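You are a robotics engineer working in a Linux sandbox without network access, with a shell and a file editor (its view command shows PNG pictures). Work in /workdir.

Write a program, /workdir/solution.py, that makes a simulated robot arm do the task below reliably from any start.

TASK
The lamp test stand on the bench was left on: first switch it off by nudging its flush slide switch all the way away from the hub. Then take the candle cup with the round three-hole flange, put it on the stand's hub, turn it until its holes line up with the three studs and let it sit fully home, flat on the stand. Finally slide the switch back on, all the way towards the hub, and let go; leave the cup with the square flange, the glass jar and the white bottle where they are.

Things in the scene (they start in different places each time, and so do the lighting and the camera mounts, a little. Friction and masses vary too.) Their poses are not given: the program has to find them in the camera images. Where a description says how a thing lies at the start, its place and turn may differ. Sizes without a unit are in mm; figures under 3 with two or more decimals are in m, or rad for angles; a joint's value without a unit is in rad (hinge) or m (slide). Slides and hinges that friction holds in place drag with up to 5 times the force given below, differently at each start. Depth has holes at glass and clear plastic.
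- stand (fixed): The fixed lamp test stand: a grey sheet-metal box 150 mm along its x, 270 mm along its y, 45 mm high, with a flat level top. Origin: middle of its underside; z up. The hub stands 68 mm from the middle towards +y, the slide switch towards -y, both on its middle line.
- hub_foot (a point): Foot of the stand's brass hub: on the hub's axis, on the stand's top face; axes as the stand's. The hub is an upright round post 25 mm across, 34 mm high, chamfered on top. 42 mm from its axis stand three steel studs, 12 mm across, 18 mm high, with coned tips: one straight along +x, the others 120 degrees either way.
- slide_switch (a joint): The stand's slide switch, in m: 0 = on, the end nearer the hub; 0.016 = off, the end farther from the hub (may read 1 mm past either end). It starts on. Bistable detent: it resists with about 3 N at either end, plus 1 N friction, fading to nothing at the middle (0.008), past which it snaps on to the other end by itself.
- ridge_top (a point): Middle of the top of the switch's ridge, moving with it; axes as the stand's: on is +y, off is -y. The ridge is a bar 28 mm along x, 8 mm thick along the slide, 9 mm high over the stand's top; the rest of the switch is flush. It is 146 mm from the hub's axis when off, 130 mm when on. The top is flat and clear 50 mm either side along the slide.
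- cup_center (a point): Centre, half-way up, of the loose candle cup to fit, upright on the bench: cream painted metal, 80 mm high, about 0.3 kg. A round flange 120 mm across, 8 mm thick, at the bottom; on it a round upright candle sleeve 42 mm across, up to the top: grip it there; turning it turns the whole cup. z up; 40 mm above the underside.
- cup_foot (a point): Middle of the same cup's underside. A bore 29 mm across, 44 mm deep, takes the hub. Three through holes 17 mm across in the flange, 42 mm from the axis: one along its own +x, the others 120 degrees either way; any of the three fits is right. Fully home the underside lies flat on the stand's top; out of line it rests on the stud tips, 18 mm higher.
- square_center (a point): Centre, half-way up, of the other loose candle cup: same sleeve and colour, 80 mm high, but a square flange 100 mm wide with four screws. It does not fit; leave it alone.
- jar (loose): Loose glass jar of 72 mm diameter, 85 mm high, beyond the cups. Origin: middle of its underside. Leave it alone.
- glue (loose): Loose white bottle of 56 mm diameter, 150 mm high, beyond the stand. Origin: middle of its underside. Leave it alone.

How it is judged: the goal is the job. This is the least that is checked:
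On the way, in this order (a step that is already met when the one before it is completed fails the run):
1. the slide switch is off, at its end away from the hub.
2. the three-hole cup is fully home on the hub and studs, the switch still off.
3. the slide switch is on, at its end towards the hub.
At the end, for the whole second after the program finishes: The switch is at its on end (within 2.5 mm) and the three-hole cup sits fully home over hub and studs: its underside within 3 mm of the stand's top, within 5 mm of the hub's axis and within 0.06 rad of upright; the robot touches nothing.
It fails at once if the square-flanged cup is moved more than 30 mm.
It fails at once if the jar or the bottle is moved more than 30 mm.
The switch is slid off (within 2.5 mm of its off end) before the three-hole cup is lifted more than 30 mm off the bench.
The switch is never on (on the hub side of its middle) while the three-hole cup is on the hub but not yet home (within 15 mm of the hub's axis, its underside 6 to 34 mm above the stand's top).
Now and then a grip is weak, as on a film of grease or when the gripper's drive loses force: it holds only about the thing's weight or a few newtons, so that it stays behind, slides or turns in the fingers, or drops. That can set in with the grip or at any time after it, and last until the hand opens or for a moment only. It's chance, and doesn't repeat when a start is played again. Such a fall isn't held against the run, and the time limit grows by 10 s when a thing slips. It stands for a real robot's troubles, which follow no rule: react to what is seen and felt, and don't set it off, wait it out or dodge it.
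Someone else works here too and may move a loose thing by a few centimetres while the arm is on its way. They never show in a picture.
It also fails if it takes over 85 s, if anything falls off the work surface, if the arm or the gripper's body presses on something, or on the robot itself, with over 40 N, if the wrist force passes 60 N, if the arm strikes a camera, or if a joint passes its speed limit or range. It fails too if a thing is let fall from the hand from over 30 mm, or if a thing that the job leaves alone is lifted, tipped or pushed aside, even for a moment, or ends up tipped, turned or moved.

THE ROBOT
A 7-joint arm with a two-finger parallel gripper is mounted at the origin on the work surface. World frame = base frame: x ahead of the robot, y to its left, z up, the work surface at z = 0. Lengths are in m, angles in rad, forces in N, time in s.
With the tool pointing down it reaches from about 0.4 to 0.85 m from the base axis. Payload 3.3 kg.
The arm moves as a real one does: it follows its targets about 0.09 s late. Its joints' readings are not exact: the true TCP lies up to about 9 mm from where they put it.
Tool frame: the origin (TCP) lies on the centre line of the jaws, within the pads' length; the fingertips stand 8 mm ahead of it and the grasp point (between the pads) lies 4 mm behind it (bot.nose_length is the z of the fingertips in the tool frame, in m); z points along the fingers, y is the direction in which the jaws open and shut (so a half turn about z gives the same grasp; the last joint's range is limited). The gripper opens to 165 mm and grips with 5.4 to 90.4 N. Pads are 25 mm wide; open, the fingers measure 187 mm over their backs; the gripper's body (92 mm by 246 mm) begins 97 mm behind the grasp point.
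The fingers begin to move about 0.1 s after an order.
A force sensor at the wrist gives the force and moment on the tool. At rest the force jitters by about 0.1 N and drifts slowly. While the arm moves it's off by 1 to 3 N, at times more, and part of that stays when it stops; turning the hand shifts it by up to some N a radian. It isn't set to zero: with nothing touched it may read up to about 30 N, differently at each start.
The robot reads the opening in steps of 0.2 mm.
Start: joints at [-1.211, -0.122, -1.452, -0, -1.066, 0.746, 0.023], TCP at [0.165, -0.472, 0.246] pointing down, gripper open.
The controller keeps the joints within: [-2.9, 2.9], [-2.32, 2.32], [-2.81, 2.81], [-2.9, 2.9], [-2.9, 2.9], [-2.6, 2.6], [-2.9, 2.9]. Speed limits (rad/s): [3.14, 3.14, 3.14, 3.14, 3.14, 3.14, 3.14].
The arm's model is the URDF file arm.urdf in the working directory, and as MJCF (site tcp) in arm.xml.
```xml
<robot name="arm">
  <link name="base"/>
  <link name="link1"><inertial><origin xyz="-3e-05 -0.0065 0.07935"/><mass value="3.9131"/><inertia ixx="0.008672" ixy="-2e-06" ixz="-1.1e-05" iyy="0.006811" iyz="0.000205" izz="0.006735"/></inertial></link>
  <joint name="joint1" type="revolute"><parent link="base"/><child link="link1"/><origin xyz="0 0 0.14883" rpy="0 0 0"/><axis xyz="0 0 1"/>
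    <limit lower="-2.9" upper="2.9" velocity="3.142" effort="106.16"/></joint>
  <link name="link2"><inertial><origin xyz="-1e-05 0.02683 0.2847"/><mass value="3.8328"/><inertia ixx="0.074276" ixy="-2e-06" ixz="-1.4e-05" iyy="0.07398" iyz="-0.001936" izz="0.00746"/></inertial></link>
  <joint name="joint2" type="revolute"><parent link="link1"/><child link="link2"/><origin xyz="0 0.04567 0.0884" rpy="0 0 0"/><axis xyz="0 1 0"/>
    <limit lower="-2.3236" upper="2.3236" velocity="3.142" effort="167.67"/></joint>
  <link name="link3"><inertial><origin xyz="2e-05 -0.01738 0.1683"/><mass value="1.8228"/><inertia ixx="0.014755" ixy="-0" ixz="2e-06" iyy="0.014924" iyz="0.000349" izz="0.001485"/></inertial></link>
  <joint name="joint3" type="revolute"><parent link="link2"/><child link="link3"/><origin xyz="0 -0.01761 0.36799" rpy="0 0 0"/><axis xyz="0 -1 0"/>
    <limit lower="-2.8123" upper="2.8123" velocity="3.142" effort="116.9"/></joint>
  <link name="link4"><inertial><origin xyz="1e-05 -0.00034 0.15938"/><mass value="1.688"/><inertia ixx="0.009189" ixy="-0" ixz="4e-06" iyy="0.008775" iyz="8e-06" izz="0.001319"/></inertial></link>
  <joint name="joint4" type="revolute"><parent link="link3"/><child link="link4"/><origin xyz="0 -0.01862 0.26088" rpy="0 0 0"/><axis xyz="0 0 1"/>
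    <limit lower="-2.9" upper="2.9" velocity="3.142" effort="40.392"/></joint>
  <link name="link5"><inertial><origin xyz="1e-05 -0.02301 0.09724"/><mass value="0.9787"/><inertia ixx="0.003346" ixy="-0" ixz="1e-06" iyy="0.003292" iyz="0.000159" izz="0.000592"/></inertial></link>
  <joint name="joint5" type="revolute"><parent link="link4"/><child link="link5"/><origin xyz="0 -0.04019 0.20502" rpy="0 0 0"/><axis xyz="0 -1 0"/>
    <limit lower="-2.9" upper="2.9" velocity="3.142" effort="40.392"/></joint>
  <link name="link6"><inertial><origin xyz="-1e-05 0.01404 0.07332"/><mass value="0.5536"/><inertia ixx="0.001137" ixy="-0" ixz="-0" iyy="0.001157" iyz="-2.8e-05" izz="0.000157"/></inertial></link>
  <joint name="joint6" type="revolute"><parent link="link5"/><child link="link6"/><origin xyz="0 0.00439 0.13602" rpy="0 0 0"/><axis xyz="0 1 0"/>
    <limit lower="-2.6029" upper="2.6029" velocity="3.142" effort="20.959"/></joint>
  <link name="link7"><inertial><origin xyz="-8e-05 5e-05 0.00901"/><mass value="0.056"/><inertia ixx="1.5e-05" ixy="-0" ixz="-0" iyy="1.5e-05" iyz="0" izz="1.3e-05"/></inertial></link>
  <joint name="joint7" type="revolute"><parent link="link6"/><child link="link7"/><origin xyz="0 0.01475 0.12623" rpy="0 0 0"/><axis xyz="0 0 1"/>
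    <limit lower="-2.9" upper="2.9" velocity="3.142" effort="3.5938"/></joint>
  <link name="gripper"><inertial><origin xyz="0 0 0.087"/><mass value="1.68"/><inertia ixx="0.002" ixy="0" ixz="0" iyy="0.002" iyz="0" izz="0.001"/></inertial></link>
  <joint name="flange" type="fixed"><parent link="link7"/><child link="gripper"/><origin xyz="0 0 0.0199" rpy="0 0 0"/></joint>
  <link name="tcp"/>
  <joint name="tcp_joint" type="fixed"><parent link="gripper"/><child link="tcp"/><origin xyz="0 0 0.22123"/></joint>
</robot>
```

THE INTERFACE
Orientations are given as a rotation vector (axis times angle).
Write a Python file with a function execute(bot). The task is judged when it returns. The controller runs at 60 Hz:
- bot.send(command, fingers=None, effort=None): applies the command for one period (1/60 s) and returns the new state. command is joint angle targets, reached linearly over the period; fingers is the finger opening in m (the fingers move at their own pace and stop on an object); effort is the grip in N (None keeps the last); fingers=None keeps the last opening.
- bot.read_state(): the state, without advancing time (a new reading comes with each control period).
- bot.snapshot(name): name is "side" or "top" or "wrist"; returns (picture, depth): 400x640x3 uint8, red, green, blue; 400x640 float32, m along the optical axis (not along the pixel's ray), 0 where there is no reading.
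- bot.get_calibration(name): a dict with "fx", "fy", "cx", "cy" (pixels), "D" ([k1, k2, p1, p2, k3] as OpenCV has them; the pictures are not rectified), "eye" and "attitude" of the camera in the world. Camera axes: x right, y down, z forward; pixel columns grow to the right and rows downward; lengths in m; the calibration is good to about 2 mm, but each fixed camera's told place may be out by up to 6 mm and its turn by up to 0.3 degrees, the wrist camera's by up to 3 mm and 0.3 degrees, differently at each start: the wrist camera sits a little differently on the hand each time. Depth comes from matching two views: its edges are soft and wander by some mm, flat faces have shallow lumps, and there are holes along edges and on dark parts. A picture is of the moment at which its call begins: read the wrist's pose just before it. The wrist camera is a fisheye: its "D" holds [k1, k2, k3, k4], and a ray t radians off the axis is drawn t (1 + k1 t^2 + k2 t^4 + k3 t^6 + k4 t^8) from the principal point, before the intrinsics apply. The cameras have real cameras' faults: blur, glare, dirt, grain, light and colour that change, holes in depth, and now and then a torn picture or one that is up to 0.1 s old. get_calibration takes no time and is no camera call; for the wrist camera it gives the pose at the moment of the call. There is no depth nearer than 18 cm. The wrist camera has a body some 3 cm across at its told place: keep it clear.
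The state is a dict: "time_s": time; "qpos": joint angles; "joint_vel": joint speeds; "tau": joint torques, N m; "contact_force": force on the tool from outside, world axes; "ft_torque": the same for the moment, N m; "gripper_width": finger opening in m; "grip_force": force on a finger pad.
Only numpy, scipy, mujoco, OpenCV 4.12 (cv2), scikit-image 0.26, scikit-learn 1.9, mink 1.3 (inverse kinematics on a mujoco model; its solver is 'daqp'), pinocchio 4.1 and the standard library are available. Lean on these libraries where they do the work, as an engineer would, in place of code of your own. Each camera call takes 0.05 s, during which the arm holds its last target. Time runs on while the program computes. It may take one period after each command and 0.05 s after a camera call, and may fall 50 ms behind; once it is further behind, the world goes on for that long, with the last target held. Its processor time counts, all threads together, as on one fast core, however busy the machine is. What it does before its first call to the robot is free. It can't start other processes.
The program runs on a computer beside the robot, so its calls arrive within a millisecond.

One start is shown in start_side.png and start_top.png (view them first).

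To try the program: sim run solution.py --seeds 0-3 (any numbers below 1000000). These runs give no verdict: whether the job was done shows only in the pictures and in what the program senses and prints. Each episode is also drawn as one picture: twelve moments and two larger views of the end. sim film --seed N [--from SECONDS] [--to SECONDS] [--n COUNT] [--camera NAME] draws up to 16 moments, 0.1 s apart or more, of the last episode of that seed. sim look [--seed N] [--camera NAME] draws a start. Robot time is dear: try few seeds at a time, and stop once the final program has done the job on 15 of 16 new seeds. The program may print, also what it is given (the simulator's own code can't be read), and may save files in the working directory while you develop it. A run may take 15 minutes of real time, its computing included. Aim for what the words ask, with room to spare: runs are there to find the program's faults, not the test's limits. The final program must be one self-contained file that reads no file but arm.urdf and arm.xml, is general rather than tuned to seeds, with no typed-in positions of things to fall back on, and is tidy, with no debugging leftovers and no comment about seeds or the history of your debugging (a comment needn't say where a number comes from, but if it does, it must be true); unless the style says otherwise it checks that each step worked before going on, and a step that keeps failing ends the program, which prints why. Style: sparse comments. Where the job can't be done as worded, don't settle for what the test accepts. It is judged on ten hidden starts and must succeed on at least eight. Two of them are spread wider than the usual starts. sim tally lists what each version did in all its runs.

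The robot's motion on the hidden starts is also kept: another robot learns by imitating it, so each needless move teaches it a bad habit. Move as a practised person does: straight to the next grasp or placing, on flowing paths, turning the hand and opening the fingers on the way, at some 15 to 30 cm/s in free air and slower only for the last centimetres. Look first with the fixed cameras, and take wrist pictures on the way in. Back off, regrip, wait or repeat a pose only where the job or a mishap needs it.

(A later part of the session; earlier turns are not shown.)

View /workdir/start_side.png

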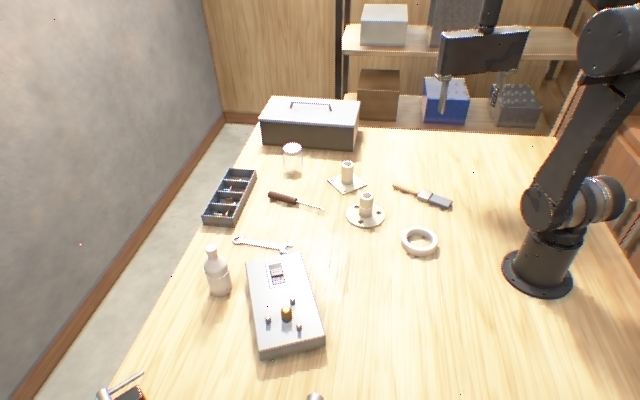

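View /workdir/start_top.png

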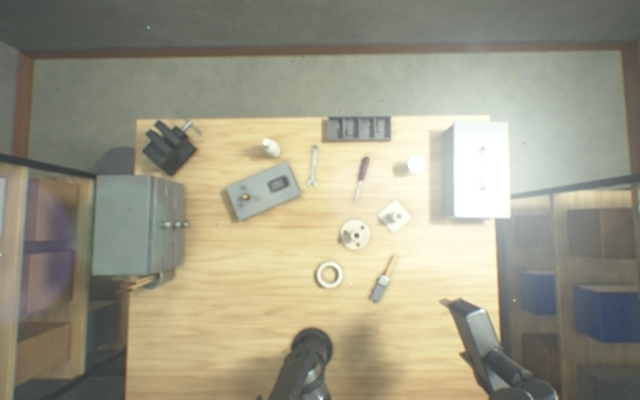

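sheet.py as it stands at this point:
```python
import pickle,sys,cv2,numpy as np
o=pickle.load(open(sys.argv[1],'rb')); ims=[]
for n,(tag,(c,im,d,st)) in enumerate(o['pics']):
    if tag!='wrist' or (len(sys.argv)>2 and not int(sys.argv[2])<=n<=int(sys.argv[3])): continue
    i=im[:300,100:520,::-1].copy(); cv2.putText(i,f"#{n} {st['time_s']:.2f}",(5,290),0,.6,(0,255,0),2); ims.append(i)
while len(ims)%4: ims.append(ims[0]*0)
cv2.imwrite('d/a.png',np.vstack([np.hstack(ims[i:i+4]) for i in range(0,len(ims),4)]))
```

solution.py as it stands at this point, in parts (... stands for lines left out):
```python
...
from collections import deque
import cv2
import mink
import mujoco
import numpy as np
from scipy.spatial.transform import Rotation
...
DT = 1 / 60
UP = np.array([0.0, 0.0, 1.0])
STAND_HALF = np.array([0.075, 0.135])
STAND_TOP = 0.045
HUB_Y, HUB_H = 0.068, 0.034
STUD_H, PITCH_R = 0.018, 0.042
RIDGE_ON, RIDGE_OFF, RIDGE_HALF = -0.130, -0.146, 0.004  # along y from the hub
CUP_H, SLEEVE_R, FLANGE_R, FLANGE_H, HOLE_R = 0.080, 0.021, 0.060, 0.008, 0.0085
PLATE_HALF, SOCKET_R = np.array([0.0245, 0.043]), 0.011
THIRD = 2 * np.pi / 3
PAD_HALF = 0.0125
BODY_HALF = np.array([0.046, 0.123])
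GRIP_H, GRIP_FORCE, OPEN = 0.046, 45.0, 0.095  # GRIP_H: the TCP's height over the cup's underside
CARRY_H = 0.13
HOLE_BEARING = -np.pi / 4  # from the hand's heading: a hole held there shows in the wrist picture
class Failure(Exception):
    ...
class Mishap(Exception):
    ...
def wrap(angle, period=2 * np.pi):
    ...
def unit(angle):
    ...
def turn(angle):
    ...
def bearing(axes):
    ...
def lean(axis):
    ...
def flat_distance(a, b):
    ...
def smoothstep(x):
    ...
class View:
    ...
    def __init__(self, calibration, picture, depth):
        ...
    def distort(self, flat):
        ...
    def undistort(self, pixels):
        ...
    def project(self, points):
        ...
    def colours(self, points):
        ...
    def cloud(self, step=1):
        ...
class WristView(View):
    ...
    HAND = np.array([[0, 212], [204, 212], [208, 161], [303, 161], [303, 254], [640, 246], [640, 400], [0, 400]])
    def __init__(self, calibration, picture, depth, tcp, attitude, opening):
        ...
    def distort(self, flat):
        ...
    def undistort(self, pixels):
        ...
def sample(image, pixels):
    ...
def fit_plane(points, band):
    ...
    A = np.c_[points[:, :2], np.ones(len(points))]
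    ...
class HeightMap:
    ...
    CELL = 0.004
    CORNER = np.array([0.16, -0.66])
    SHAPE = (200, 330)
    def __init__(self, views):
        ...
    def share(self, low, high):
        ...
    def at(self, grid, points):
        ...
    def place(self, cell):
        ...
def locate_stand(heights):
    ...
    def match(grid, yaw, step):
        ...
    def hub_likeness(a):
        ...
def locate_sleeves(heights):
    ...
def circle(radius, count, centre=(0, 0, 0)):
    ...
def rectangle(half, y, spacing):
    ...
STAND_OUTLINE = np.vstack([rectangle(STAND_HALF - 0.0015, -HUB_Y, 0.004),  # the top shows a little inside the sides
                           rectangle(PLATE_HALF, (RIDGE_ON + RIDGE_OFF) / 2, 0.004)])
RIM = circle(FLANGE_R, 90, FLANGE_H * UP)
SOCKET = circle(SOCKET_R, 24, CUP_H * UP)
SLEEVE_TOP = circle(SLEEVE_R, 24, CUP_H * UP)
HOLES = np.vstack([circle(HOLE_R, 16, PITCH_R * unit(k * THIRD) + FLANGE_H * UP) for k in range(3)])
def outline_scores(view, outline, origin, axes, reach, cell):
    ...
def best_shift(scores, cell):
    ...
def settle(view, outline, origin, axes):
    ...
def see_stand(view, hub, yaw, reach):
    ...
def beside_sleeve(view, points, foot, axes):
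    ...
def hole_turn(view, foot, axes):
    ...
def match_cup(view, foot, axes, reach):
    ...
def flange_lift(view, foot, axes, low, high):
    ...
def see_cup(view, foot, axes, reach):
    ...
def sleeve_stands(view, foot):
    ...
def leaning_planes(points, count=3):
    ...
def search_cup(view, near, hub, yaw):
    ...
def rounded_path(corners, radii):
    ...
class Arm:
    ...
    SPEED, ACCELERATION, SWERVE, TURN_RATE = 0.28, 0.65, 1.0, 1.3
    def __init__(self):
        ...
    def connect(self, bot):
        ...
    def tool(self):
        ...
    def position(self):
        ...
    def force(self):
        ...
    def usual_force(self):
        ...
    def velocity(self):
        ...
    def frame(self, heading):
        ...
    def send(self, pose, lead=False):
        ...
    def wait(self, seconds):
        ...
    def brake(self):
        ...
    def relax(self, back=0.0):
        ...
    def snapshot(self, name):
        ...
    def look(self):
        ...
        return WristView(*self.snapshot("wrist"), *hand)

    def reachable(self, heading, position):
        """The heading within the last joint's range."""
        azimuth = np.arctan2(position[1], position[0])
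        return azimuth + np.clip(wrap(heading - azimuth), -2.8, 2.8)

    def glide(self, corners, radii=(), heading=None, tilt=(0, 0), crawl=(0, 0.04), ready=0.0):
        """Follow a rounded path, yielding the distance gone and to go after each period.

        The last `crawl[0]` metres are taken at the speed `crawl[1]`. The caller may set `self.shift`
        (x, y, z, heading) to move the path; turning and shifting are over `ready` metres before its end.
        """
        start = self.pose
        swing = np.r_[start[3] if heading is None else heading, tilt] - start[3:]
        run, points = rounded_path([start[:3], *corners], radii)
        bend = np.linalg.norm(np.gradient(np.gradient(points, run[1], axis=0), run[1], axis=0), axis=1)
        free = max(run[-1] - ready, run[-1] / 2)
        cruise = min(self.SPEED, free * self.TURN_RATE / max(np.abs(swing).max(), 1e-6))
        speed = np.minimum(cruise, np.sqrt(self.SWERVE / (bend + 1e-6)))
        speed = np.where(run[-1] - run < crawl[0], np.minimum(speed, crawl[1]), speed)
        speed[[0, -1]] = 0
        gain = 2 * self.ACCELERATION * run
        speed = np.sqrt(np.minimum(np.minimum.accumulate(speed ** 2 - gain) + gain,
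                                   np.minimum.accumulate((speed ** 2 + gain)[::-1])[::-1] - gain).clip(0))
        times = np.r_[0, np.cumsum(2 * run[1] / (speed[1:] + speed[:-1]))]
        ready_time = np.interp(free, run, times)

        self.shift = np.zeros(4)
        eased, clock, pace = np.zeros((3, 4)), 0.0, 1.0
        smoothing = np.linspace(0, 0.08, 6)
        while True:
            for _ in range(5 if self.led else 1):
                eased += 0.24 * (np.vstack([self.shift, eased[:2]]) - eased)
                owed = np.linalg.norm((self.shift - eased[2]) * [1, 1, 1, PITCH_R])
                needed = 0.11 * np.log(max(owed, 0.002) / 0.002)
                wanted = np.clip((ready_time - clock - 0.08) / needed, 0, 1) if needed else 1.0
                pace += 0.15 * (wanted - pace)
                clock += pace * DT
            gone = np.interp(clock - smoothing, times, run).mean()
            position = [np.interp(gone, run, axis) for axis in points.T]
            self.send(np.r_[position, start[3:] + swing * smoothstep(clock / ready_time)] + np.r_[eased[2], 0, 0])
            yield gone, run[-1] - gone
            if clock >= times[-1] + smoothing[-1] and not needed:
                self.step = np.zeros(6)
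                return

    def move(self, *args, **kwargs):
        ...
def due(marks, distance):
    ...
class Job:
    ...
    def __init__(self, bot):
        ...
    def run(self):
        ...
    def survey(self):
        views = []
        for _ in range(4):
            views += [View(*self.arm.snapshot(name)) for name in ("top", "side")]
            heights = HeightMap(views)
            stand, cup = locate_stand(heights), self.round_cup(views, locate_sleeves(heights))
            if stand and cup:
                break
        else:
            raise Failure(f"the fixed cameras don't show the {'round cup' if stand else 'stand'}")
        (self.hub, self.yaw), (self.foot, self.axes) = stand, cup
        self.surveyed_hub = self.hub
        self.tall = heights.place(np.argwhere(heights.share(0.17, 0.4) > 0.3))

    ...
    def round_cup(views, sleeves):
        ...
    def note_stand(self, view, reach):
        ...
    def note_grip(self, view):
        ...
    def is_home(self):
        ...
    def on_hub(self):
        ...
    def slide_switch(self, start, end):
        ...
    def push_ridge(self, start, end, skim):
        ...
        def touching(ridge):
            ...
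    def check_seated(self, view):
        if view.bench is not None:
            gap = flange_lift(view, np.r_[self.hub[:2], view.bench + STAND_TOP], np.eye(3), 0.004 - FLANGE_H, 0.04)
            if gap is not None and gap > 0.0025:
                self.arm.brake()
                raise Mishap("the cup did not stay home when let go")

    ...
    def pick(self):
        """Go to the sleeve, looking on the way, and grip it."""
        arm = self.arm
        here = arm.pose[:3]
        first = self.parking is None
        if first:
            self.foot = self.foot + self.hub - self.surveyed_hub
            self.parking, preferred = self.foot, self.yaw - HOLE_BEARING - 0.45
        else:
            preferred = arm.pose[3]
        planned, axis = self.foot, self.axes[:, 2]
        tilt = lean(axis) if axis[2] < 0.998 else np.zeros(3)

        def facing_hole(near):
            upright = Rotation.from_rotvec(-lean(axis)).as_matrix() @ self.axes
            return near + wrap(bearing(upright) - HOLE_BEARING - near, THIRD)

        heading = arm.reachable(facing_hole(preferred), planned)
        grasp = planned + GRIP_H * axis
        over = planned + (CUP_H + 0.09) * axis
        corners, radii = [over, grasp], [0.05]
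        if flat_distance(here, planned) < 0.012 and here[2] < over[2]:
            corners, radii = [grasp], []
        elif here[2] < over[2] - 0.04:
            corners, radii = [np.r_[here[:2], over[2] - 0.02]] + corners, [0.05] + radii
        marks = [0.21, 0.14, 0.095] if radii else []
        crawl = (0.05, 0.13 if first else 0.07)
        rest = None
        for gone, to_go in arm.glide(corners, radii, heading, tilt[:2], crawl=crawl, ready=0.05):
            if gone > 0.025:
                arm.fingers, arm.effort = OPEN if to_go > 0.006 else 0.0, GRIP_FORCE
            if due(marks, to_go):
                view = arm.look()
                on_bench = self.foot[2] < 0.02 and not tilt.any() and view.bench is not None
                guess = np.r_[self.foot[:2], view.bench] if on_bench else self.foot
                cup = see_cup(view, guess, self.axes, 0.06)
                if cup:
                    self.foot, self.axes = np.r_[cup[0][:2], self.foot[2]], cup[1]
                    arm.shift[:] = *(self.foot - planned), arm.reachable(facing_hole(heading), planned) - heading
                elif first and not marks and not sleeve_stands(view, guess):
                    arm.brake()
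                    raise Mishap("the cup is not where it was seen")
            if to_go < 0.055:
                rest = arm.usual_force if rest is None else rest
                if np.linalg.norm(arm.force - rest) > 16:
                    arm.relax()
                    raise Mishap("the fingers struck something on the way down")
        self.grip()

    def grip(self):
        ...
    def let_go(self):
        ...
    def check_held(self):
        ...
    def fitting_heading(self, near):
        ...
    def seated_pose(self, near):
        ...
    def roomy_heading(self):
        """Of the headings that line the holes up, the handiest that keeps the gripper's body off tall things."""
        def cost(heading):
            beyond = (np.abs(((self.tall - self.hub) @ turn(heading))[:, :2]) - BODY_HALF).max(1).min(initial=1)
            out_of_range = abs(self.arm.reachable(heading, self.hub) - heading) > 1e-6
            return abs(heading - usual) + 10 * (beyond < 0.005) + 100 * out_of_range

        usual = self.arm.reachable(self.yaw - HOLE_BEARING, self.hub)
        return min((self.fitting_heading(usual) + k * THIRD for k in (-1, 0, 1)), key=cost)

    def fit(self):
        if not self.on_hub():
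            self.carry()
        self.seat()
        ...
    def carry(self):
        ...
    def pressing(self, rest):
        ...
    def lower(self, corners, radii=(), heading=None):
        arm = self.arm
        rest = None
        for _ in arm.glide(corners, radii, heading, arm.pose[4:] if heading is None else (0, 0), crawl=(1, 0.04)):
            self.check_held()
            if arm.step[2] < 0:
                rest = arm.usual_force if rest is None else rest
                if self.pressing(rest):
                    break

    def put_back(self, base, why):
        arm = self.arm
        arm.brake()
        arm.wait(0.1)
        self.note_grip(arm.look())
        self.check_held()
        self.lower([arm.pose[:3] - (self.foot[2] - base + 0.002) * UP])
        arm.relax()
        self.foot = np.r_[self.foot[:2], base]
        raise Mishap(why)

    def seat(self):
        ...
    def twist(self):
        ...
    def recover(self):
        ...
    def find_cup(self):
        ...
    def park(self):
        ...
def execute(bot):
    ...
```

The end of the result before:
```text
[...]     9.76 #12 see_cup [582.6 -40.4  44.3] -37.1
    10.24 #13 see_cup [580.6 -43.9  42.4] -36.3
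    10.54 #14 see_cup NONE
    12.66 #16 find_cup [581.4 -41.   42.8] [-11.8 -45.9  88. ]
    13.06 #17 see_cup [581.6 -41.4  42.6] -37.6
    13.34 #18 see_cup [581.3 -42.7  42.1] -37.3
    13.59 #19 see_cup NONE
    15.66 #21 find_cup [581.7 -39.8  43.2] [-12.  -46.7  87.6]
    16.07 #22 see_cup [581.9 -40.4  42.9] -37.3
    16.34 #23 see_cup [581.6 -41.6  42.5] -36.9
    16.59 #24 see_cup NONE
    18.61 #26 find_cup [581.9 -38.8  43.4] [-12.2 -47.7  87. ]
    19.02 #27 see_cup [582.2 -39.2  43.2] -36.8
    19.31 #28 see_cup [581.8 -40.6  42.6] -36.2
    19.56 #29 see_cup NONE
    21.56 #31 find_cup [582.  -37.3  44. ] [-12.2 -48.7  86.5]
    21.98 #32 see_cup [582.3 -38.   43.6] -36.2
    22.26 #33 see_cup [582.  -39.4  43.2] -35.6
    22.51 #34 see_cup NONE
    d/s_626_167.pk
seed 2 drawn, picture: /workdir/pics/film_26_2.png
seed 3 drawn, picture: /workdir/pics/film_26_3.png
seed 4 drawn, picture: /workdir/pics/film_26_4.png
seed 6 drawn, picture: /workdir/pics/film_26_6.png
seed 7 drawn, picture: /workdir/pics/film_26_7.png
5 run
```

```bash
cd /workdir; sim film --seed 7 --from 9.2 --to 11.4 --n 8 --camera side; python - <<'E'
import pickle,numpy as np
np.set_printoptions(precision=1,suppress=True,linewidth=200)
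for f,a,b in(('446_161',10.2,11.4),('626_167',10.3,11.2),('567_153',9.4,10.3)):
  L=pickle.load(open(f'/workdir/d/s_{f}.pk','rb'))['log']
  for r in L[(L[:,0]>a)&(L[:,0]<b)][::2]: print('%.2f'%r[0],r[1:4]*1e3,'%.0f'%np.degrees(r[4]),r[5:8]*1e3,r[8:11],round(r[11]*1e3),np.degrees(r[13:]))
  print()
E
python sheet.py d/s_626_167.pk 11 15; ls pics | grep part
```

View /workdir/d/a.png

View /workdir/pics/film_26_2.png

```text
picture: /workdir/pics/part_1_7.png
10.21 [449.4 162.6 138.5] 38 [449.7 161.7 142.9] [-8.6  2.5  1.2] 45 [ 21.2 -10.9 -98.4  -0.  -55.8  36.6 -16.8]
10.24 [449.3 163.  137.3] 38 [450.1 161.8 141.5] [-8.3  2.6  1.8] 45 [ 21.2 -10.9 -98.5  -0.  -55.7  36.5 -16.7]
10.28 [449.3 163.3 136. ] 38 [450.4 162.1 140.2] [-7.7  3.4  0.9] 45 [ 21.2 -10.8 -98.6  -0.  -55.7  36.4 -16.6]
10.31 [449.2 163.5 134.8] 38 [450.5 162.2 138.9] [-8.4  2.8  1.3] 42 [ 21.2 -10.8 -98.7  -0.  -55.6  36.3 -16.5]
10.34 [449.2 163.7 133.5] 38 [449.4 163.3 137.8] [-14.3  14.6  14.4] 36 [ 21.2 -10.8 -98.8   0.1 -55.5  36.4 -16.3]
10.38 [449.1 163.8 132.5] 38 [449.5 163.7 138.4] [-13.8   1.6  30.2] 29 [ 21.4 -10.8 -98.8   0.  -55.4  36.5 -16.5]
10.41 [449.1 163.8 132.5] 38 [450.5 163.1 138.7] [-12.2   1.6  30.1] 21 [ 21.4 -10.8 -98.8  -0.1 -55.3  36.5 -16.2]
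10.44 [449.1 163.8 132.5] 38 [451.7 162.2 138.8] [-10.    1.5  26.4] 12 [ 21.3 -10.8 -98.8  -0.2 -55.3  36.5 -16.1]
10.47 [449.1 163.8 132.5] 38 [452.5 161.7 138.8] [-10.    3.1  26.5] 6 [ 21.2 -10.8 -98.8  -0.2 -55.2  36.4 -16.1]
10.51 [449.1 163.8 132.5] 38 [453.2 160.9 138.8] [-9.2  1.7 24.5] 5 [ 21.2 -10.8 -98.8  -0.3 -55.2  36.4 -16.2]
10.54 [449.1 163.8 132.5] 38 [454.5 159.3 138.8] [-2.9 -6.8 21.6] 10 [ 21.2 -10.8 -98.8  -0.5 -55.2  36.3 -16.3]
10.57 [449.1 163.8 132.5] 38 [456.4 157.  139. ] [ -1.2 -15.5  24.3] 17 [ 21.2 -10.8 -98.8  -0.8 -55.1  36.2 -16.3]
10.61 [449.1 163.8 132.5] 38 [458.5 154.5 139.5] [  0.9 -21.1  29.1] 25 [ 21.1 -10.8 -98.8  -1.1 -55.1  36.2 -16.3]
10.64 [449.1 163.8 132.5] 38 [460.6 152.2 140.2] [  3.  -26.7  36.3] 33 [ 21.  -10.8 -98.8  -1.4 -54.9  36.2 -16.3]
10.68 [449.1 163.8 132.5] 38 [462.6 149.8 141. ] [  5.1 -29.6  36.1] 41 [ 21.  -10.9 -98.8  -1.7 -54.8  36.1 -16.4]
10.71 [449.1 163.8 132.5] 38 [464.2 148.6 141.5] [  4.8 -28.4  36.4] 50 [ 20.9 -10.9 -98.7  -1.8 -54.8  36.  -16.4]
10.79 [449.1 163.8 132.5] 38 [466.1 148.6 142.2] [  5.7 -24.1  31.6] 69 [ 20.8 -10.9 -98.7  -1.8 -54.7  35.9 -16.4]
10.82 [449.1 163.9 132.2] 38 [466.1 149.  142.2] [  2.7 -16.7  34. ] 72 [ 20.8 -10.9 -98.7  -1.8 -54.7  35.9 -16.4]
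10.86 [449.1 163.9 131.6] 39 [466.2 149.3 142.1] [  3.9 -21.2  36.7] 73 [ 20.8 -10.9 -98.7  -1.8 -54.7  35.9 -16.7]
10.89 [449.1 164.  130.3] 41 [466.4 149.7 142.2] [  3.8 -20.2  32.8] 74 [ 20.8 -10.9 -98.7  -1.7 -54.7  35.8 -17.2]
10.93 [449.1 164.2 128.5] 42 [466.8 150.3 142.1] [  3.3 -18.3  37.9] 74 [ 20.8 -10.9 -98.7  -1.7 -54.7  35.8 -18.1]
10.96 [449.1 164.4 126.3] 43 [467.4 150.7 142. ] [  2.  -18.5  46.7] 75 [ 20.8 -10.9 -98.8  -1.7 -54.6  35.8 -19.1]
10.99 [449.  164.6 124. ] 44 [468.1 151.4 142. ] [  1.8 -17.6  49.1] 75 [ 20.8 -11.  -98.8  -1.6 -54.5  35.7 -20.3]
11.03 [458.5 158.  133. ] 44 [468.4 152.1 142. ] [  1.  -14.2  35.6] 75 [ 20.8 -11.1 -98.9  -1.5 -54.4  35.6 -21.4]
11.06 [468.1 151.4 142. ] 44 [468.6 152.6 141.8] [-4.2 -3.9 23.4] 75 [ 20.5 -10.7 -98.5  -1.2 -54.6  35.7 -22.5]
11.14 [468.1 151.4 142. ] 44 [469.4 150.8 141.3] [-7.2  3.2  1.1] 75 [ 19.4  -9.1 -97.   -0.3 -55.3  36.1 -24.4]
11.22 [468.1 151.5 143.5] 44 [469.4 149.7 141.1] [-7.6  2.6  0.9] 75 [ 19.2  -8.7 -96.6  -0.1 -55.5  36.3 -24.9]
11.26 [468.2 151.6 145.1] 44 [468.5 149.9 141. ] [-8.3  3.1 -0.5] 75 [ 19.2  -8.6 -96.5  -0.1 -55.6  36.4 -24.9]
11.29 [468.2 151.7 147.4] 44 [467.8 150.  141.6] [-9.1  2.7  0.1] 75 [ 19.2  -8.6 -96.4  -0.  -55.7  36.5 -24.9]
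11.32 [468.3 151.8 150.5] 44 [467.3 150.1 143. ] [-8.8  3.1 -0.2] 75 [ 19.2  -8.5 -96.2  -0.  -55.8  36.6 -25. ]
11.36 [468.4 151.8 154.4] 44 [467.1 150.3 145.1] [-8.9  2.7 -0.5] 75 [ 19.2  -8.5 -96.   -0.  -56.   36.8 -25. ]
11.39 [468.4 151.9 158.9] 44 [467.2 150.5 148.1] [-9.5  3.1 -0.2] 75 [ 19.2  -8.5 -95.7  -0.  -56.1  36.9 -25. ]

10.31 [569.8 -95.4 186.9] 8 [574.4 -88.9 191.2] [-1.9 -2.6  2.3] 95 [-19.9   5.1 -78.6  14.8 -58.3  39.3 -25.9]
10.34 [568.7 -99.1 184.5] 8 [573.1 -93.6 190.6] [-2.6 -3.8  1.2] 95 [-21.5   5.3 -78.7  16.2 -58.4  39.4 -27.1]
10.38 [ 567.9 -101.8  181.4] 7 [571.5 -98.7 189.1] [-3.5 -5.2  3. ] 95 [-23.    5.6 -78.8  17.4 -58.5  39.5 -28.3]
10.41 [ 567.3 -103.5  177.6] 7 [ 570.1 -103.4  186.6] [-3.2 -7.3  3.3] 95 [-24.4   5.9 -79.   18.5 -58.6  39.5 -29.4]
10.44 [ 567.  -104.1  173.1] 7 [ 569.1 -106.7  183.6] [-1.8 -7.   2.2] 95 [-25.7   6.2 -79.3  19.6 -58.6  39.6 -30.4]
10.47 [ 566.9 -103.7  167.9] 7 [ 568.1 -108.8  179.9] [-1.  -7.8  1.3] 95 [-26.8   6.5 -79.6  20.6 -58.6  39.6 -31.3]
10.56 [567.9 -98.8 153.4] 6 [ 565.6 -109.4  167.2] [-3.  -7.2  0.4] 95 [-28.8   7.4 -80.9  22.9 -58.4  39.4 -33.2]
10.59 [568.5 -96.1 147.8] 6 [ 565.5 -108.5  162.3] [-2.8 -7.   4.4] 95 [-29.3   7.6 -81.4  23.5 -58.3  39.2 -33.6]
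10.62 [569.1 -93.6 142.8] 6 [ 566.5 -106.1  156.9] [-2.5 -6.3  3.7] 95 [-29.6   7.8 -82.   24.2 -58.   38.9 -34. ]
10.66 [569.6 -91.4 138.4] 6 [ 567.1 -103.1  151.1] [-2.1 -3.9  1.9] 95 [-29.7   8.1 -82.6  24.8 -57.8  38.6 -34.4]
10.69 [570.  -89.5 134.7] 6 [ 567.3 -100.3  145.7] [-3.9 -4.3  1.2] 95 [-29.8   8.3 -83.2  25.3 -57.6  38.4 -34.6]
10.72 [570.4 -88.  131.6] 6 [567.7 -97.5 140.8] [-3.8 -3.9  0.8] 95 [-29.9   8.4 -83.7  25.6 -57.4  38.1 -34.9]
10.76 [570.7 -86.7 129.1] 6 [568.2 -95.1 136.6] [-2.7 -4.8  0.3] 95 [-29.8   8.5 -84.2  25.9 -57.2  37.9 -35. ]
10.79 [570.9 -85.6 126.9] 6 [568.7 -93.  133.2] [-2.4 -4.7  0.5] 95 [-29.7   8.6 -84.5  26.  -57.   37.7 -35.1]
10.82 [571.2 -84.6 124.8] 6 [569.3 -91.1 130.4] [-1.7 -4.2  1.4] 95 [-29.6   8.6 -84.9  26.1 -56.8  37.5 -35.2]
10.86 [571.4 -83.5 122.7] 6 [569.9 -89.4 128.1] [-2.2 -4.5  2. ] 95 [-29.5   8.6 -85.1  26.2 -56.7  37.3 -35.2]
10.89 [571.7 -82.5 120.6] 6 [570.4 -87.7 126. ] [-2.3 -4.2  1.3] 95 [-29.3   8.6 -85.4  26.2 -56.5  37.2 -35.2]
10.93 [571.9 -81.4 118.6] 6 [571.  -86.2 124. ] [-0.7 -4.3  1. ] 95 [-29.2   8.7 -85.6  26.3 -56.4  37.  -35.3]
10.96 [572.1 -80.4 116.5] 6 [571.4 -84.7 122. ] [-1.1 -4.3  0.4] 95 [-29.    8.7 -85.8  26.3 -56.3  36.9 -35.3]
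10.99 [572.4 -79.3 114.4] 6 [571.8 -83.2 119.9] [-0.3 -4.1  1.3] 95 [-28.9   8.7 -86.   26.3 -56.1  36.7 -35.3]
11.03 [572.6 -78.3 112.4] 6 [572.2 -82.2 118.2] [ -4.4 -10.   18.2] 95 [-28.8   8.7 -86.2  26.3 -56.   36.6 -35.3]
11.06 [572.4 -80.2 115.3] 6 [572.5 -81.8 118. ] [ -5.9 -12.2  22.6] 95 [-28.7   8.7 -86.3  26.3 -55.9  36.7 -35.3]
11.09 [572.2 -82.2 118.2] 6 [572.6 -81.6 118.1] [-4.2 -9.5 19.6] 95 [-28.7   8.7 -86.3  26.4 -55.8  36.7 -35.3]

9.41 [573.7 155.7 166.1] 23 [575.8 154.4 168.3] [-0.7 -2.8 -0.5] 12 [ 16.2   7.  -78.1  -0.1 -56.8  37.7  -6.4]
9.44 [573.7 155.7 166.1] 23 [573.9 155.3 168.4] [-1.9 -1.7 -0.8] 6 [ 16.3   7.  -78.   -0.1 -56.9  37.8  -6.4]
9.47 [573.7 155.7 166.1] 23 [573.5 156.3 168.2] [-0.4 -1.1 -0.8] 3 [ 16.4   7.1 -77.9  -0.  -57.   37.8  -6.4]
9.51 [573.7 155.7 166.1] 23 [573.3 157.2 167.8] [-1.3 -0.9 -1.4] 3 [ 16.5   7.1 -77.9  -0.  -57.   37.8  -6.4]
9.54 [573.7 155.7 166.1] 23 [573.3 157.6 167.3] [-1.5 -0.7 -1.3] 8 [ 16.5   7.2 -77.9   0.  -57.   37.7  -6.5]
9.57 [573.7 155.7 166.1] 23 [573.7 157.4 167. ] [-1.  -1.5 -1.3] 15 [ 16.4   7.2 -77.9   0.  -57.1  37.6  -6.6]
9.61 [573.7 155.7 166.1] 23 [574.1 157.2 166.7] [-0.8 -1.9 -2. ] 22 [ 16.4   7.2 -77.9   0.  -57.1  37.6  -6.6]
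9.64 [573.7 155.7 166.1] 23 [574.2 157.  166.5] [-0.1 -1.4 -1.1] 31 [ 16.4   7.2 -77.9   0.  -57.1  37.6  -6.6]
9.68 [573.7 155.7 166.1] 23 [574.  156.8 166.3] [-0.7 -1.5 -1.5] 39 [ 16.4   7.3 -77.9   0.  -57.1  37.6  -6.6]
9.71 [573.7 155.7 166.1] 23 [574.  156.5 166.1] [-0.8 -1.7 -1.5] 48 [ 16.4   7.3 -77.9   0.  -57.1  37.6  -6.6]
9.84 [573.7 155.7 166.1] 23 [573.8 155.9 165.7] [-0.7 -1.5 -1.9] 73 [ 16.3   7.3 -77.9   0.  -57.1  37.6  -6.6]
9.88 [573.7 155.6 165.8] 23 [573.6 156.  165.8] [-1.1 -3.2 -1.8] 74 [ 16.3   7.3 -77.9   0.1 -57.1  37.7  -6.6]
9.91 [573.9 155.4 165.2] 23 [572.8 157.6 165.9] [-3.2  1.  -1.4] 74 [ 16.1   7.5 -77.7   0.5 -57.2  37.8  -6.7]
9.94 [574.1 155.  164. ] 22 [571.4 159.2 166. ] [-1.9  1.9 -0.9] 75 [ 15.5   7.8 -77.3   1.5 -57.3  38.2  -7.4]
9.97 [574.5 154.5 162.3] 22 [570.6 159.5 165.7] [-3.8 -0.1 -0.3] 75 [ 14.4   8.4 -76.7   2.8 -57.5  38.7  -8.3]
10.01 [574.9 153.9 160.3] 22 [570.9 159.5 164.9] [-2.7  0.1 -0.4] 75 [ 12.9   9.2 -75.9   4.7 -57.7  39.3  -9.4]
10.04 [575.3 153.2 158.1] 21 [571.5 159.1 163.6] [-4.4 -0.6 -2.1] 75 [ 11.1  10.3 -74.9   6.9 -58.   39.9 -10.7]
10.07 [575.8 152.5 155.9] 21 [571.9 158.2 162.5] [-5.7 -2.6 34.2] 75 [  9.1  11.7 -73.6   9.2 -58.5  40.7 -11.7]
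10.11 [573.8 155.4 159.2] 21 [572.3 157.5 164. ] [-7.8  4.2 38.9] 75 [  7.1  13.  -72.2  11.7 -59.1  41.6 -12.9]
10.14 [571.9 158.2 162.5] 21 [573.7 155.4 165.3] [-3.7 -3.9 39.4] 75 [  5.5  14.  -71.2  13.4 -59.7  42.1 -13.6]
10.28 [571.9 158.2 162.5] 21 [573.3 156.3 166.8] [-1.8 -1.8 11.1] 75 [  4.3  14.9 -70.3  15.  -60.5  42.3 -14.1]

part_0_3.png
part_1_7.png
```

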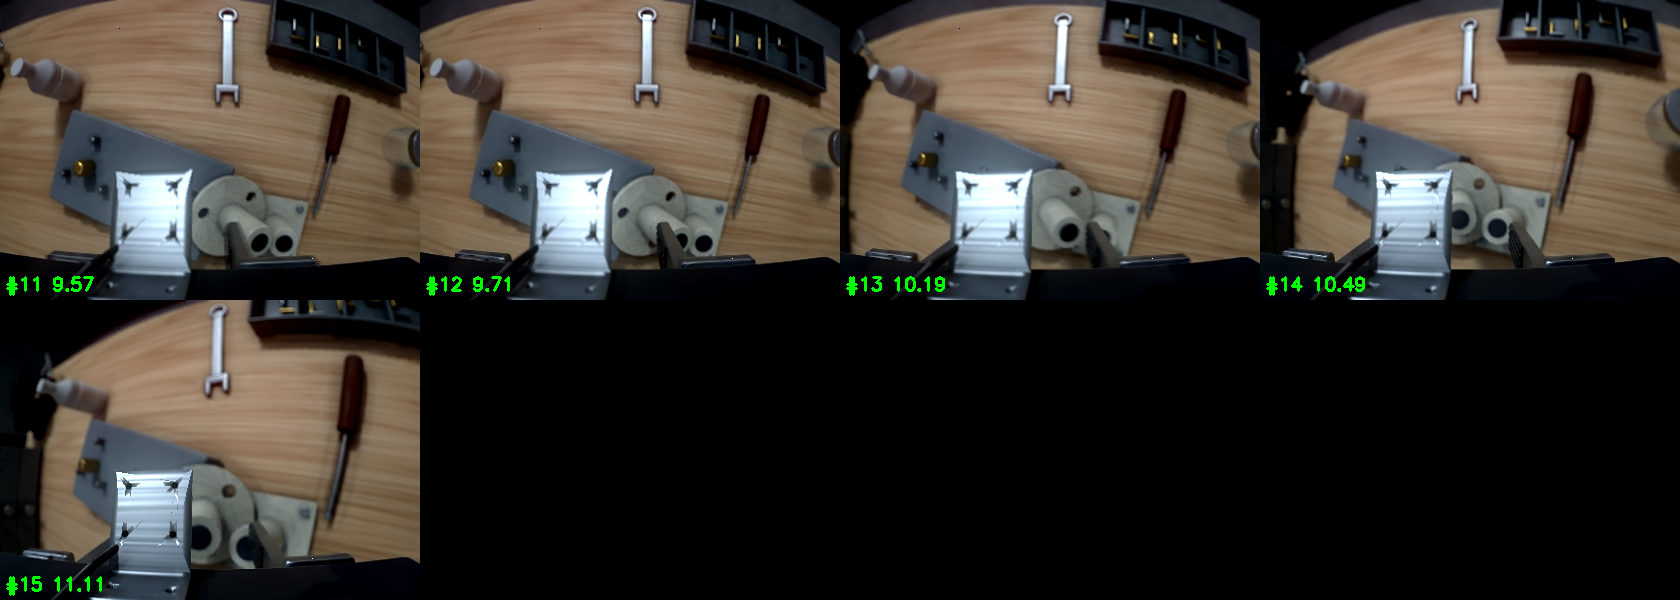

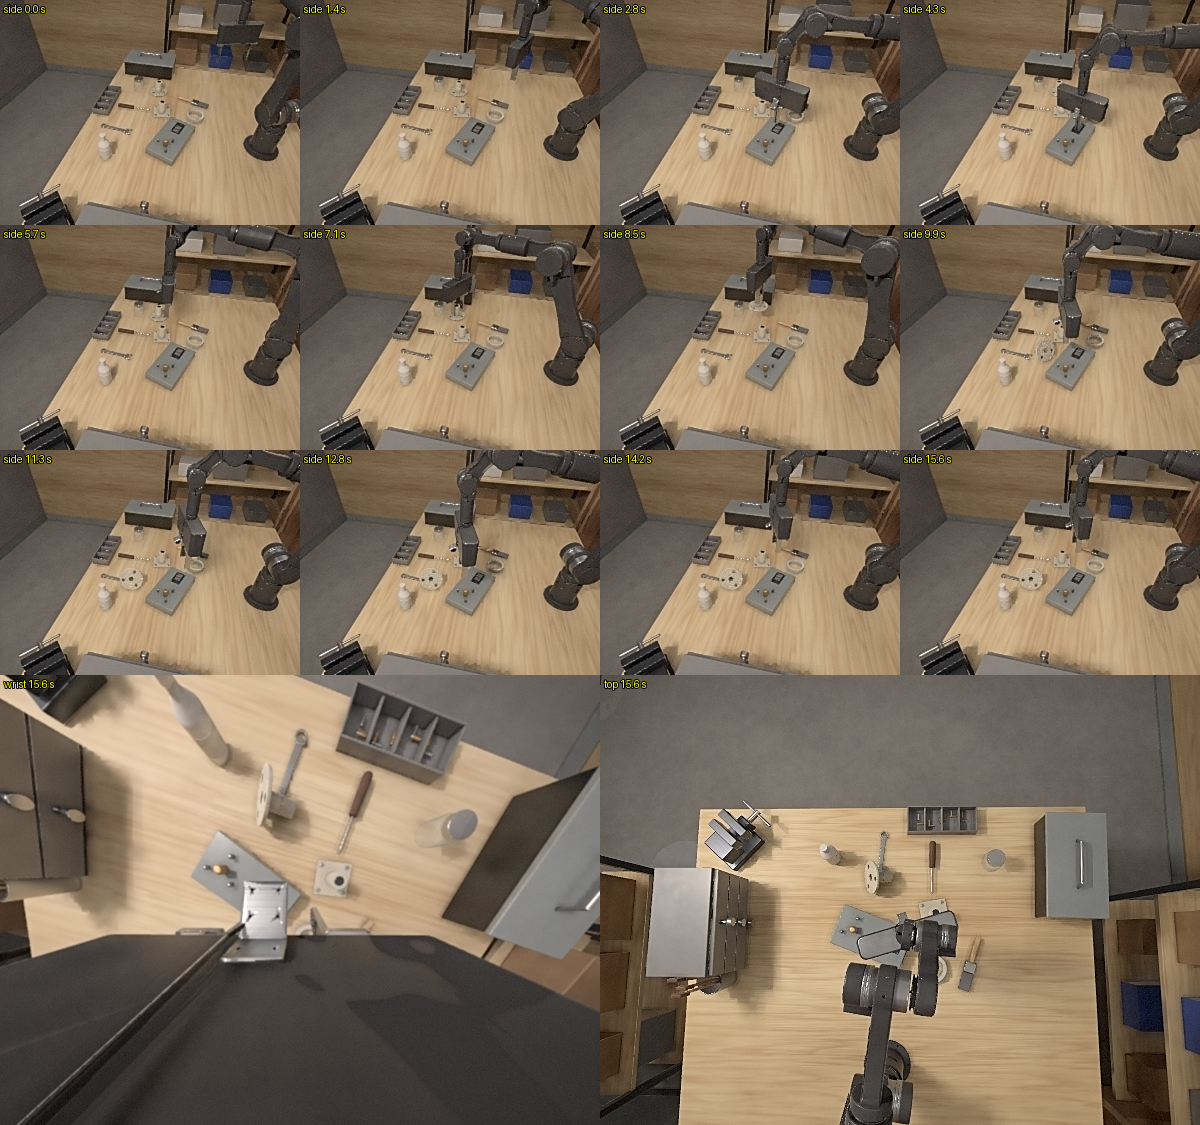

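```bash
cd /workdir; python - <<'E'
s=open('solution.py').read()
def R(a,b):
    global s
    assert s.count(a)==1,a
    s=s.replace(a,b)
R('''            arm.brake()
            raise Mishap("the cup slipped out of the fingers")''','''            if arm.step[2] < 0:
                arm.relax()
            else:
                arm.brake()
            arm.move([arm.pose[:3] + 0.03 * UP])
            raise Mishap("the cup slipped out of the fingers")''')
R('''                    arm.relax()
                    raise Mishap("the fingers struck''','''                    arm.relax()
                    arm.move([arm.pose[:3] + 0.04 * axis], tilt=arm.pose[4:])
                    raise Mishap("the fingers struck''')
R('''        heading = arm.reachable(facing_hole(preferred), planned)
        grasp = planned + GRIP_H * axis
        over = planned + (CUP_H + 0.09) * axis
        corners, radii = [over, grasp], [0.05]
        if flat_distance(here, planned) < 0.012 and here[2] < over[2]:
            corners, radii = [grasp], []
''','''        def cost(heading):
            fingers = planned + CUP_H * axis + np.outer([-1, 1], unit(heading + np.pi / 2)) * (OPEN / 2 + 0.005)
            room = min((flat_distance(fingers, post).min() for post in self.posts), default=1)
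            return abs(heading - preferred) + 300 * max(0.05 - room, 0) + arm.strain(heading, planned)

        heading = min((facing_hole(preferred) + k * THIRD for k in (-1, 0, 1)), key=cost)
        grasp = planned + GRIP_H * axis
        over = planned + (CUP_H + 0.09) * axis
        corners, radii = [over, grasp], [0.05]
        if flat_distance(here, planned) < 0.012 and here[2] < over[2] and not tilt.any():
            corners, radii = [grasp], []
''')
R('''    def glide(self''','''    def strain(self, heading, position):
        """A cost that rules out headings beyond the last joint's range."""
        return 100.0 * (abs(self.reachable(heading, position) - heading) > 1e-6)

    def glide(self''')
R('''            out_of_range = abs(self.arm.reachable(heading, self.hub) - heading) > 1e-6
            return abs(heading - usual) + 10 * (beyond < 0.005) + 100 * out_of_range''','''            return abs(heading - usual) + 10 * (beyond < 0.005) + self.arm.strain(heading, self.hub)''')
R('''            stand, cup = locate_stand(heights), self.round_cup(views, locate_sleeves(heights))
''','''            sleeves = locate_sleeves(heights)
            stand, cup = locate_stand(heights), self.round_cup(views, sleeves)
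''')
R('''        self.surveyed_hub = self.hub
''','''        self.surveyed_hub = self.hub
        self.posts = [post for post in sleeves if post is not self.foot]
''')
open('solution.py','w').write(s)
E
mk(){ cat solution.py dev_tail.py inj.py > inject.py; echo "MODES={S[k]:v for k,v in $1.items()}" >> inject.py; }
mk "{3:('drop',.2,8),4:('drop',.06,12),6:('drop',.003,12),7:('drop',.3,4),5:('hub',.007,-.007)}"; sim run inject.py --seeds 3-7 | grep -v -E "#[2-9] |note_stand"
```

```text
seed 3: stopped at 17.88 s: the force at the wrist passed 60 N (17.88 s, 0.28 s of it while the program computed)
  peaks (forces smoothed over 0.04 s; joint_speed as a share of its limit): {'wrist_N': 64.92, 'joint_speed': 0.27}; upsets: ['candle_cup was moved 25 mm at 1.8 s']
  printed:
    MODE ('drop', 0.2, 8)
    inject 8.825
    9.8 s: the cup slipped out of the fingers
    0.10 #1 survey [485.3 277.8  45. ] 4.0 cup [ 530. -110.    0.] -33.0
    7.91 #10 note_grip slid 0.2 hold [  0.5   1.5 -46.7] -44.0 rel [  29.1 -359.8  -18.6] -36.4
    10.24 #11 find_cup [524.4 172.6  57.9] [ 6.   6.6 99.6]
    10.38 #12 see_cup [524.5 172.5  57.9] 2.7
    10.60 #13 see_cup [524.5 172.6  57.9] 2.8
    10.88 #14 see_cup [524.8 172.5  57.9] 2.4
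    12.18 #15 note_grip slid -0.2 hold [  0.9   0.1 -45.9] -43.9 rel [  36.5 -106.9    5.5] -0.7
    15.47 #16 note_grip slid 0.3 hold [  0.8   1.  -46.2] -43.9 rel [  44.8 -387.1  -44.8] -0.6
    d/s_485_277.pk
seed 4: ran (18.97 s, 0.11 s of it while the program computed)
  peaks (forces smoothed over 0.04 s; joint_speed as a share of its limit): {'wrist_N': 36.76, 'joint_speed': 0.38}
  printed:
    MODE ('drop', 0.06, 12)
    inject 8.875
    9.9 s: the cup slipped out of the fingers
    12.5 s: the cup stopped 25 mm short of home
    DONE 17.68
    0.10 #1 survey [567.5 153.   45. ] -22.0 cup [ 550. -210.    0.] -7.5
    7.47 #10 note_grip slid 0.4 hold [  0.6   1.9 -46.4] -44.1 rel [ -21.  -357.7  -19. ] 15.3
    8.81 #11 note_grip slid -0.5 hold [  0.1   1.1 -45.9] -44.1 rel [ -4.6 -88.5  87.2] 4.1
    10.29 #13 find_cup [570.9 158.4  74.1] [ 20.7 -18.   96.2]
    10.38 #14 see_cup [570.9 158.5  74.1] -22.0
    10.71 #15 see_cup [570.7 158.4  74.1] -21.9
    11.07 #16 see_cup [570.6 158.   74. ] -22.0
    12.38 #17 note_grip slid 0.4 hold [  0.7  -0.9 -46.3] -45.6 rel [-0.2  1.5 24.9] 0.1
    12.49 #18 note_grip slid -0.1 hold [  0.6  -1.  -46.2] -45.5 rel [-0.2  1.5 25. ] 0.2
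    13.79 #19 note_grip slid 0.6 hold [ -1.    1.1 -46.8] -44.0 rel [0.7 0.3 0.9] 1.2
    16.93 #20 push_ridge True [  -0.4 -148.7   10.6]
    d/s_567_153.pk
seed 5: ran (23.32 s, 0.12 s of it while the program computed)
  peaks (forces smoothed over 0.04 s; joint_speed as a share of its limit): {'wrist_N': 24.03, 'joint_speed': 0.36}
  printed:
    MODE ('hub', 0.007, -0.007)
    11.2 s: the cup stopped 34 mm short of home
    11.9 s: the cup stopped 34 mm short of home
    12.7 s: the cup stopped 34 mm short of home
    13.6 s: the cup stopped 34 mm short of home
    14.5 s: the cup stopped 33 mm short of home
    15.4 s: the cup stopped 34 mm short of home
    16.3 s: the cup stopped 34 mm short of home
    DONE 22.02
    0.10 #1 survey [651.  260.8  45. ] -11.0 cup [ 562. -218.    0.] 9.0
    8.42 #10 note_grip slid 0.4 hold [  0.1   1.4 -47.1] -44.8 rel [ -99.5 -468.   -19.5] 20.1
    10.18 #11 note_grip slid -0.6 hold [ -0.1   0.5 -46.5] -44.7 rel [-16.6 -85.4  87.7] 4.0
    10.70 #12 note_grip slid 0.2 hold [ -0.2   0.4 -46.7] -44.6 rel [-0.   1.6 56.3] 0.8
    11.23 #13 note_grip slid -0.1 hold [ -0.5   0.5 -46.6] -44.8 rel [ 0.2  0.4 33.8] 0.0
    11.95 #14 note_grip slid -0.0 hold [ -0.5   0.4 -46.6] -44.7 rel [ 0.4  0.1 33.6] 0.1
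    12.68 #15 note_grip slid 0.2 hold [ -0.5   0.3 -46.7] -44.7 rel [-2.9  1.  33.6] -0.0
    13.55 #16 note_grip slid -0.1 hold [ -0.3   0.4 -46.6] -44.7 rel [ 1.7 -6.3 33.7] 0.0
    14.48 #17 note_grip slid 0.3 hold [ -1.    0.3 -47. ] -44.7 rel [ 4.2  6.9 33.1] 0.2
    15.40 #18 note_grip slid -0.6 hold [ -0.    0.4 -46.4] -44.8 rel [-6.2 -1.6 34. ] -0.1
    16.33 #19 note_grip slid 0.3 hold [ -0.5   0.5 -46.6] -44.7 rel [ 8.4 -6.1 33.7] 0.1
    18.23 #20 note_grip slid -0.1 hold [  0.    0.8 -46.5] -45.4 rel [-6.1  8.3 -0.3] -0.6
    21.27 #21 push_ridge True [  -1.2 -149.5    9.6]
    d/s_650_260.pk
seed 6: ran (15.99 s, 0.29 s of it while the program computed)
  peaks (forces smoothed over 0.04 s; joint_speed as a share of its limit): {'wrist_N': 26.58, 'joint_speed': 0.51}
  printed:
    MODE ('drop', 0.003, 12)
    inject 9.975
    11.0 s: the cup slipped out of the fingers
    DONE 14.69
    0.10 #1 survey [446.3 161.5  45. ] -7.0 cup [ 598. -294.    0.] -22.5
    7.86 #10 note_grip slid 0.3 hold [  0.8   0.8 -46. ] -44.9 rel [ 149.4 -451.9  -18.9] -15.7
    9.62 #11 note_grip slid -0.9 hold [  0.9   0.5 -45. ] -44.9 rel [ 28.7 -78.9  88.7] -2.3
    10.14 #12 note_grip slid 0.3 hold [  1.    0.4 -45.3] -45.2 rel [-0.1  1.6 55.3] -0.5
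    11.44 #14 find_cup [448.6 164.3  53.3] [  0.   0. 100.]
    13.94 #15 push_ridge True [  -0.1 -148.7    9.6]
    d/s_446_161.pk
seed 7: stopped at 19.30 s: the force at the wrist passed 60 N (19.3 s, 0.28 s of it while the program computed)
  peaks (forces smoothed over 0.04 s; joint_speed as a share of its limit): {'wrist_N': 63.83, 'joint_speed': 0.54}
  printed:
    MODE ('drop', 0.3, 4)
    inject 8.9083
    9.9 s: the cup slipped out of the fingers
    0.10 #1 survey [626.5 168.   45. ] -14.0 cup [ 538. -274.    0.] 45.0
    8.04 #10 note_grip slid 0.3 hold [  0.7   2.  -46.3] -44.1 rel [ -91.1 -438.3  -18.5] -58.7
    10.26 #11 find_cup [582.5 -41.   43.5] [-10.6 -45.5  88.4]
    10.47 #12 see_cup [582.9 -40.9  43.6] -37.0
    11.24 #13 see_cup [582.7 -43.4  42.2] -37.0
    11.72 #14 see_cup [583.4 -45.9  42.3] -36.7
    13.21 #15 note_grip slid 1.5 hold [  2.5   2.  -47. ] -44.1 rel [ -43.8 -218.1  -10. ] -22.9
    16.31 #16 note_grip slid -0.4 hold [  2.9   2.2 -46.7] -45.7 rel [ -88.5 -442.4  -45. ] -26.0
    d/s_626_167.pk
seed 3 drawn, picture: /workdir/pics/film_31_3.png
seed 4 drawn, picture: /workdir/pics/film_31_4.png
seed 5 drawn, picture: /workdir/pics/film_31_5.png
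seed 6 drawn, picture: /workdir/pics/film_31_6.png
seed 7 drawn, picture: /workdir/pics/film_31_7.png
5 run
```

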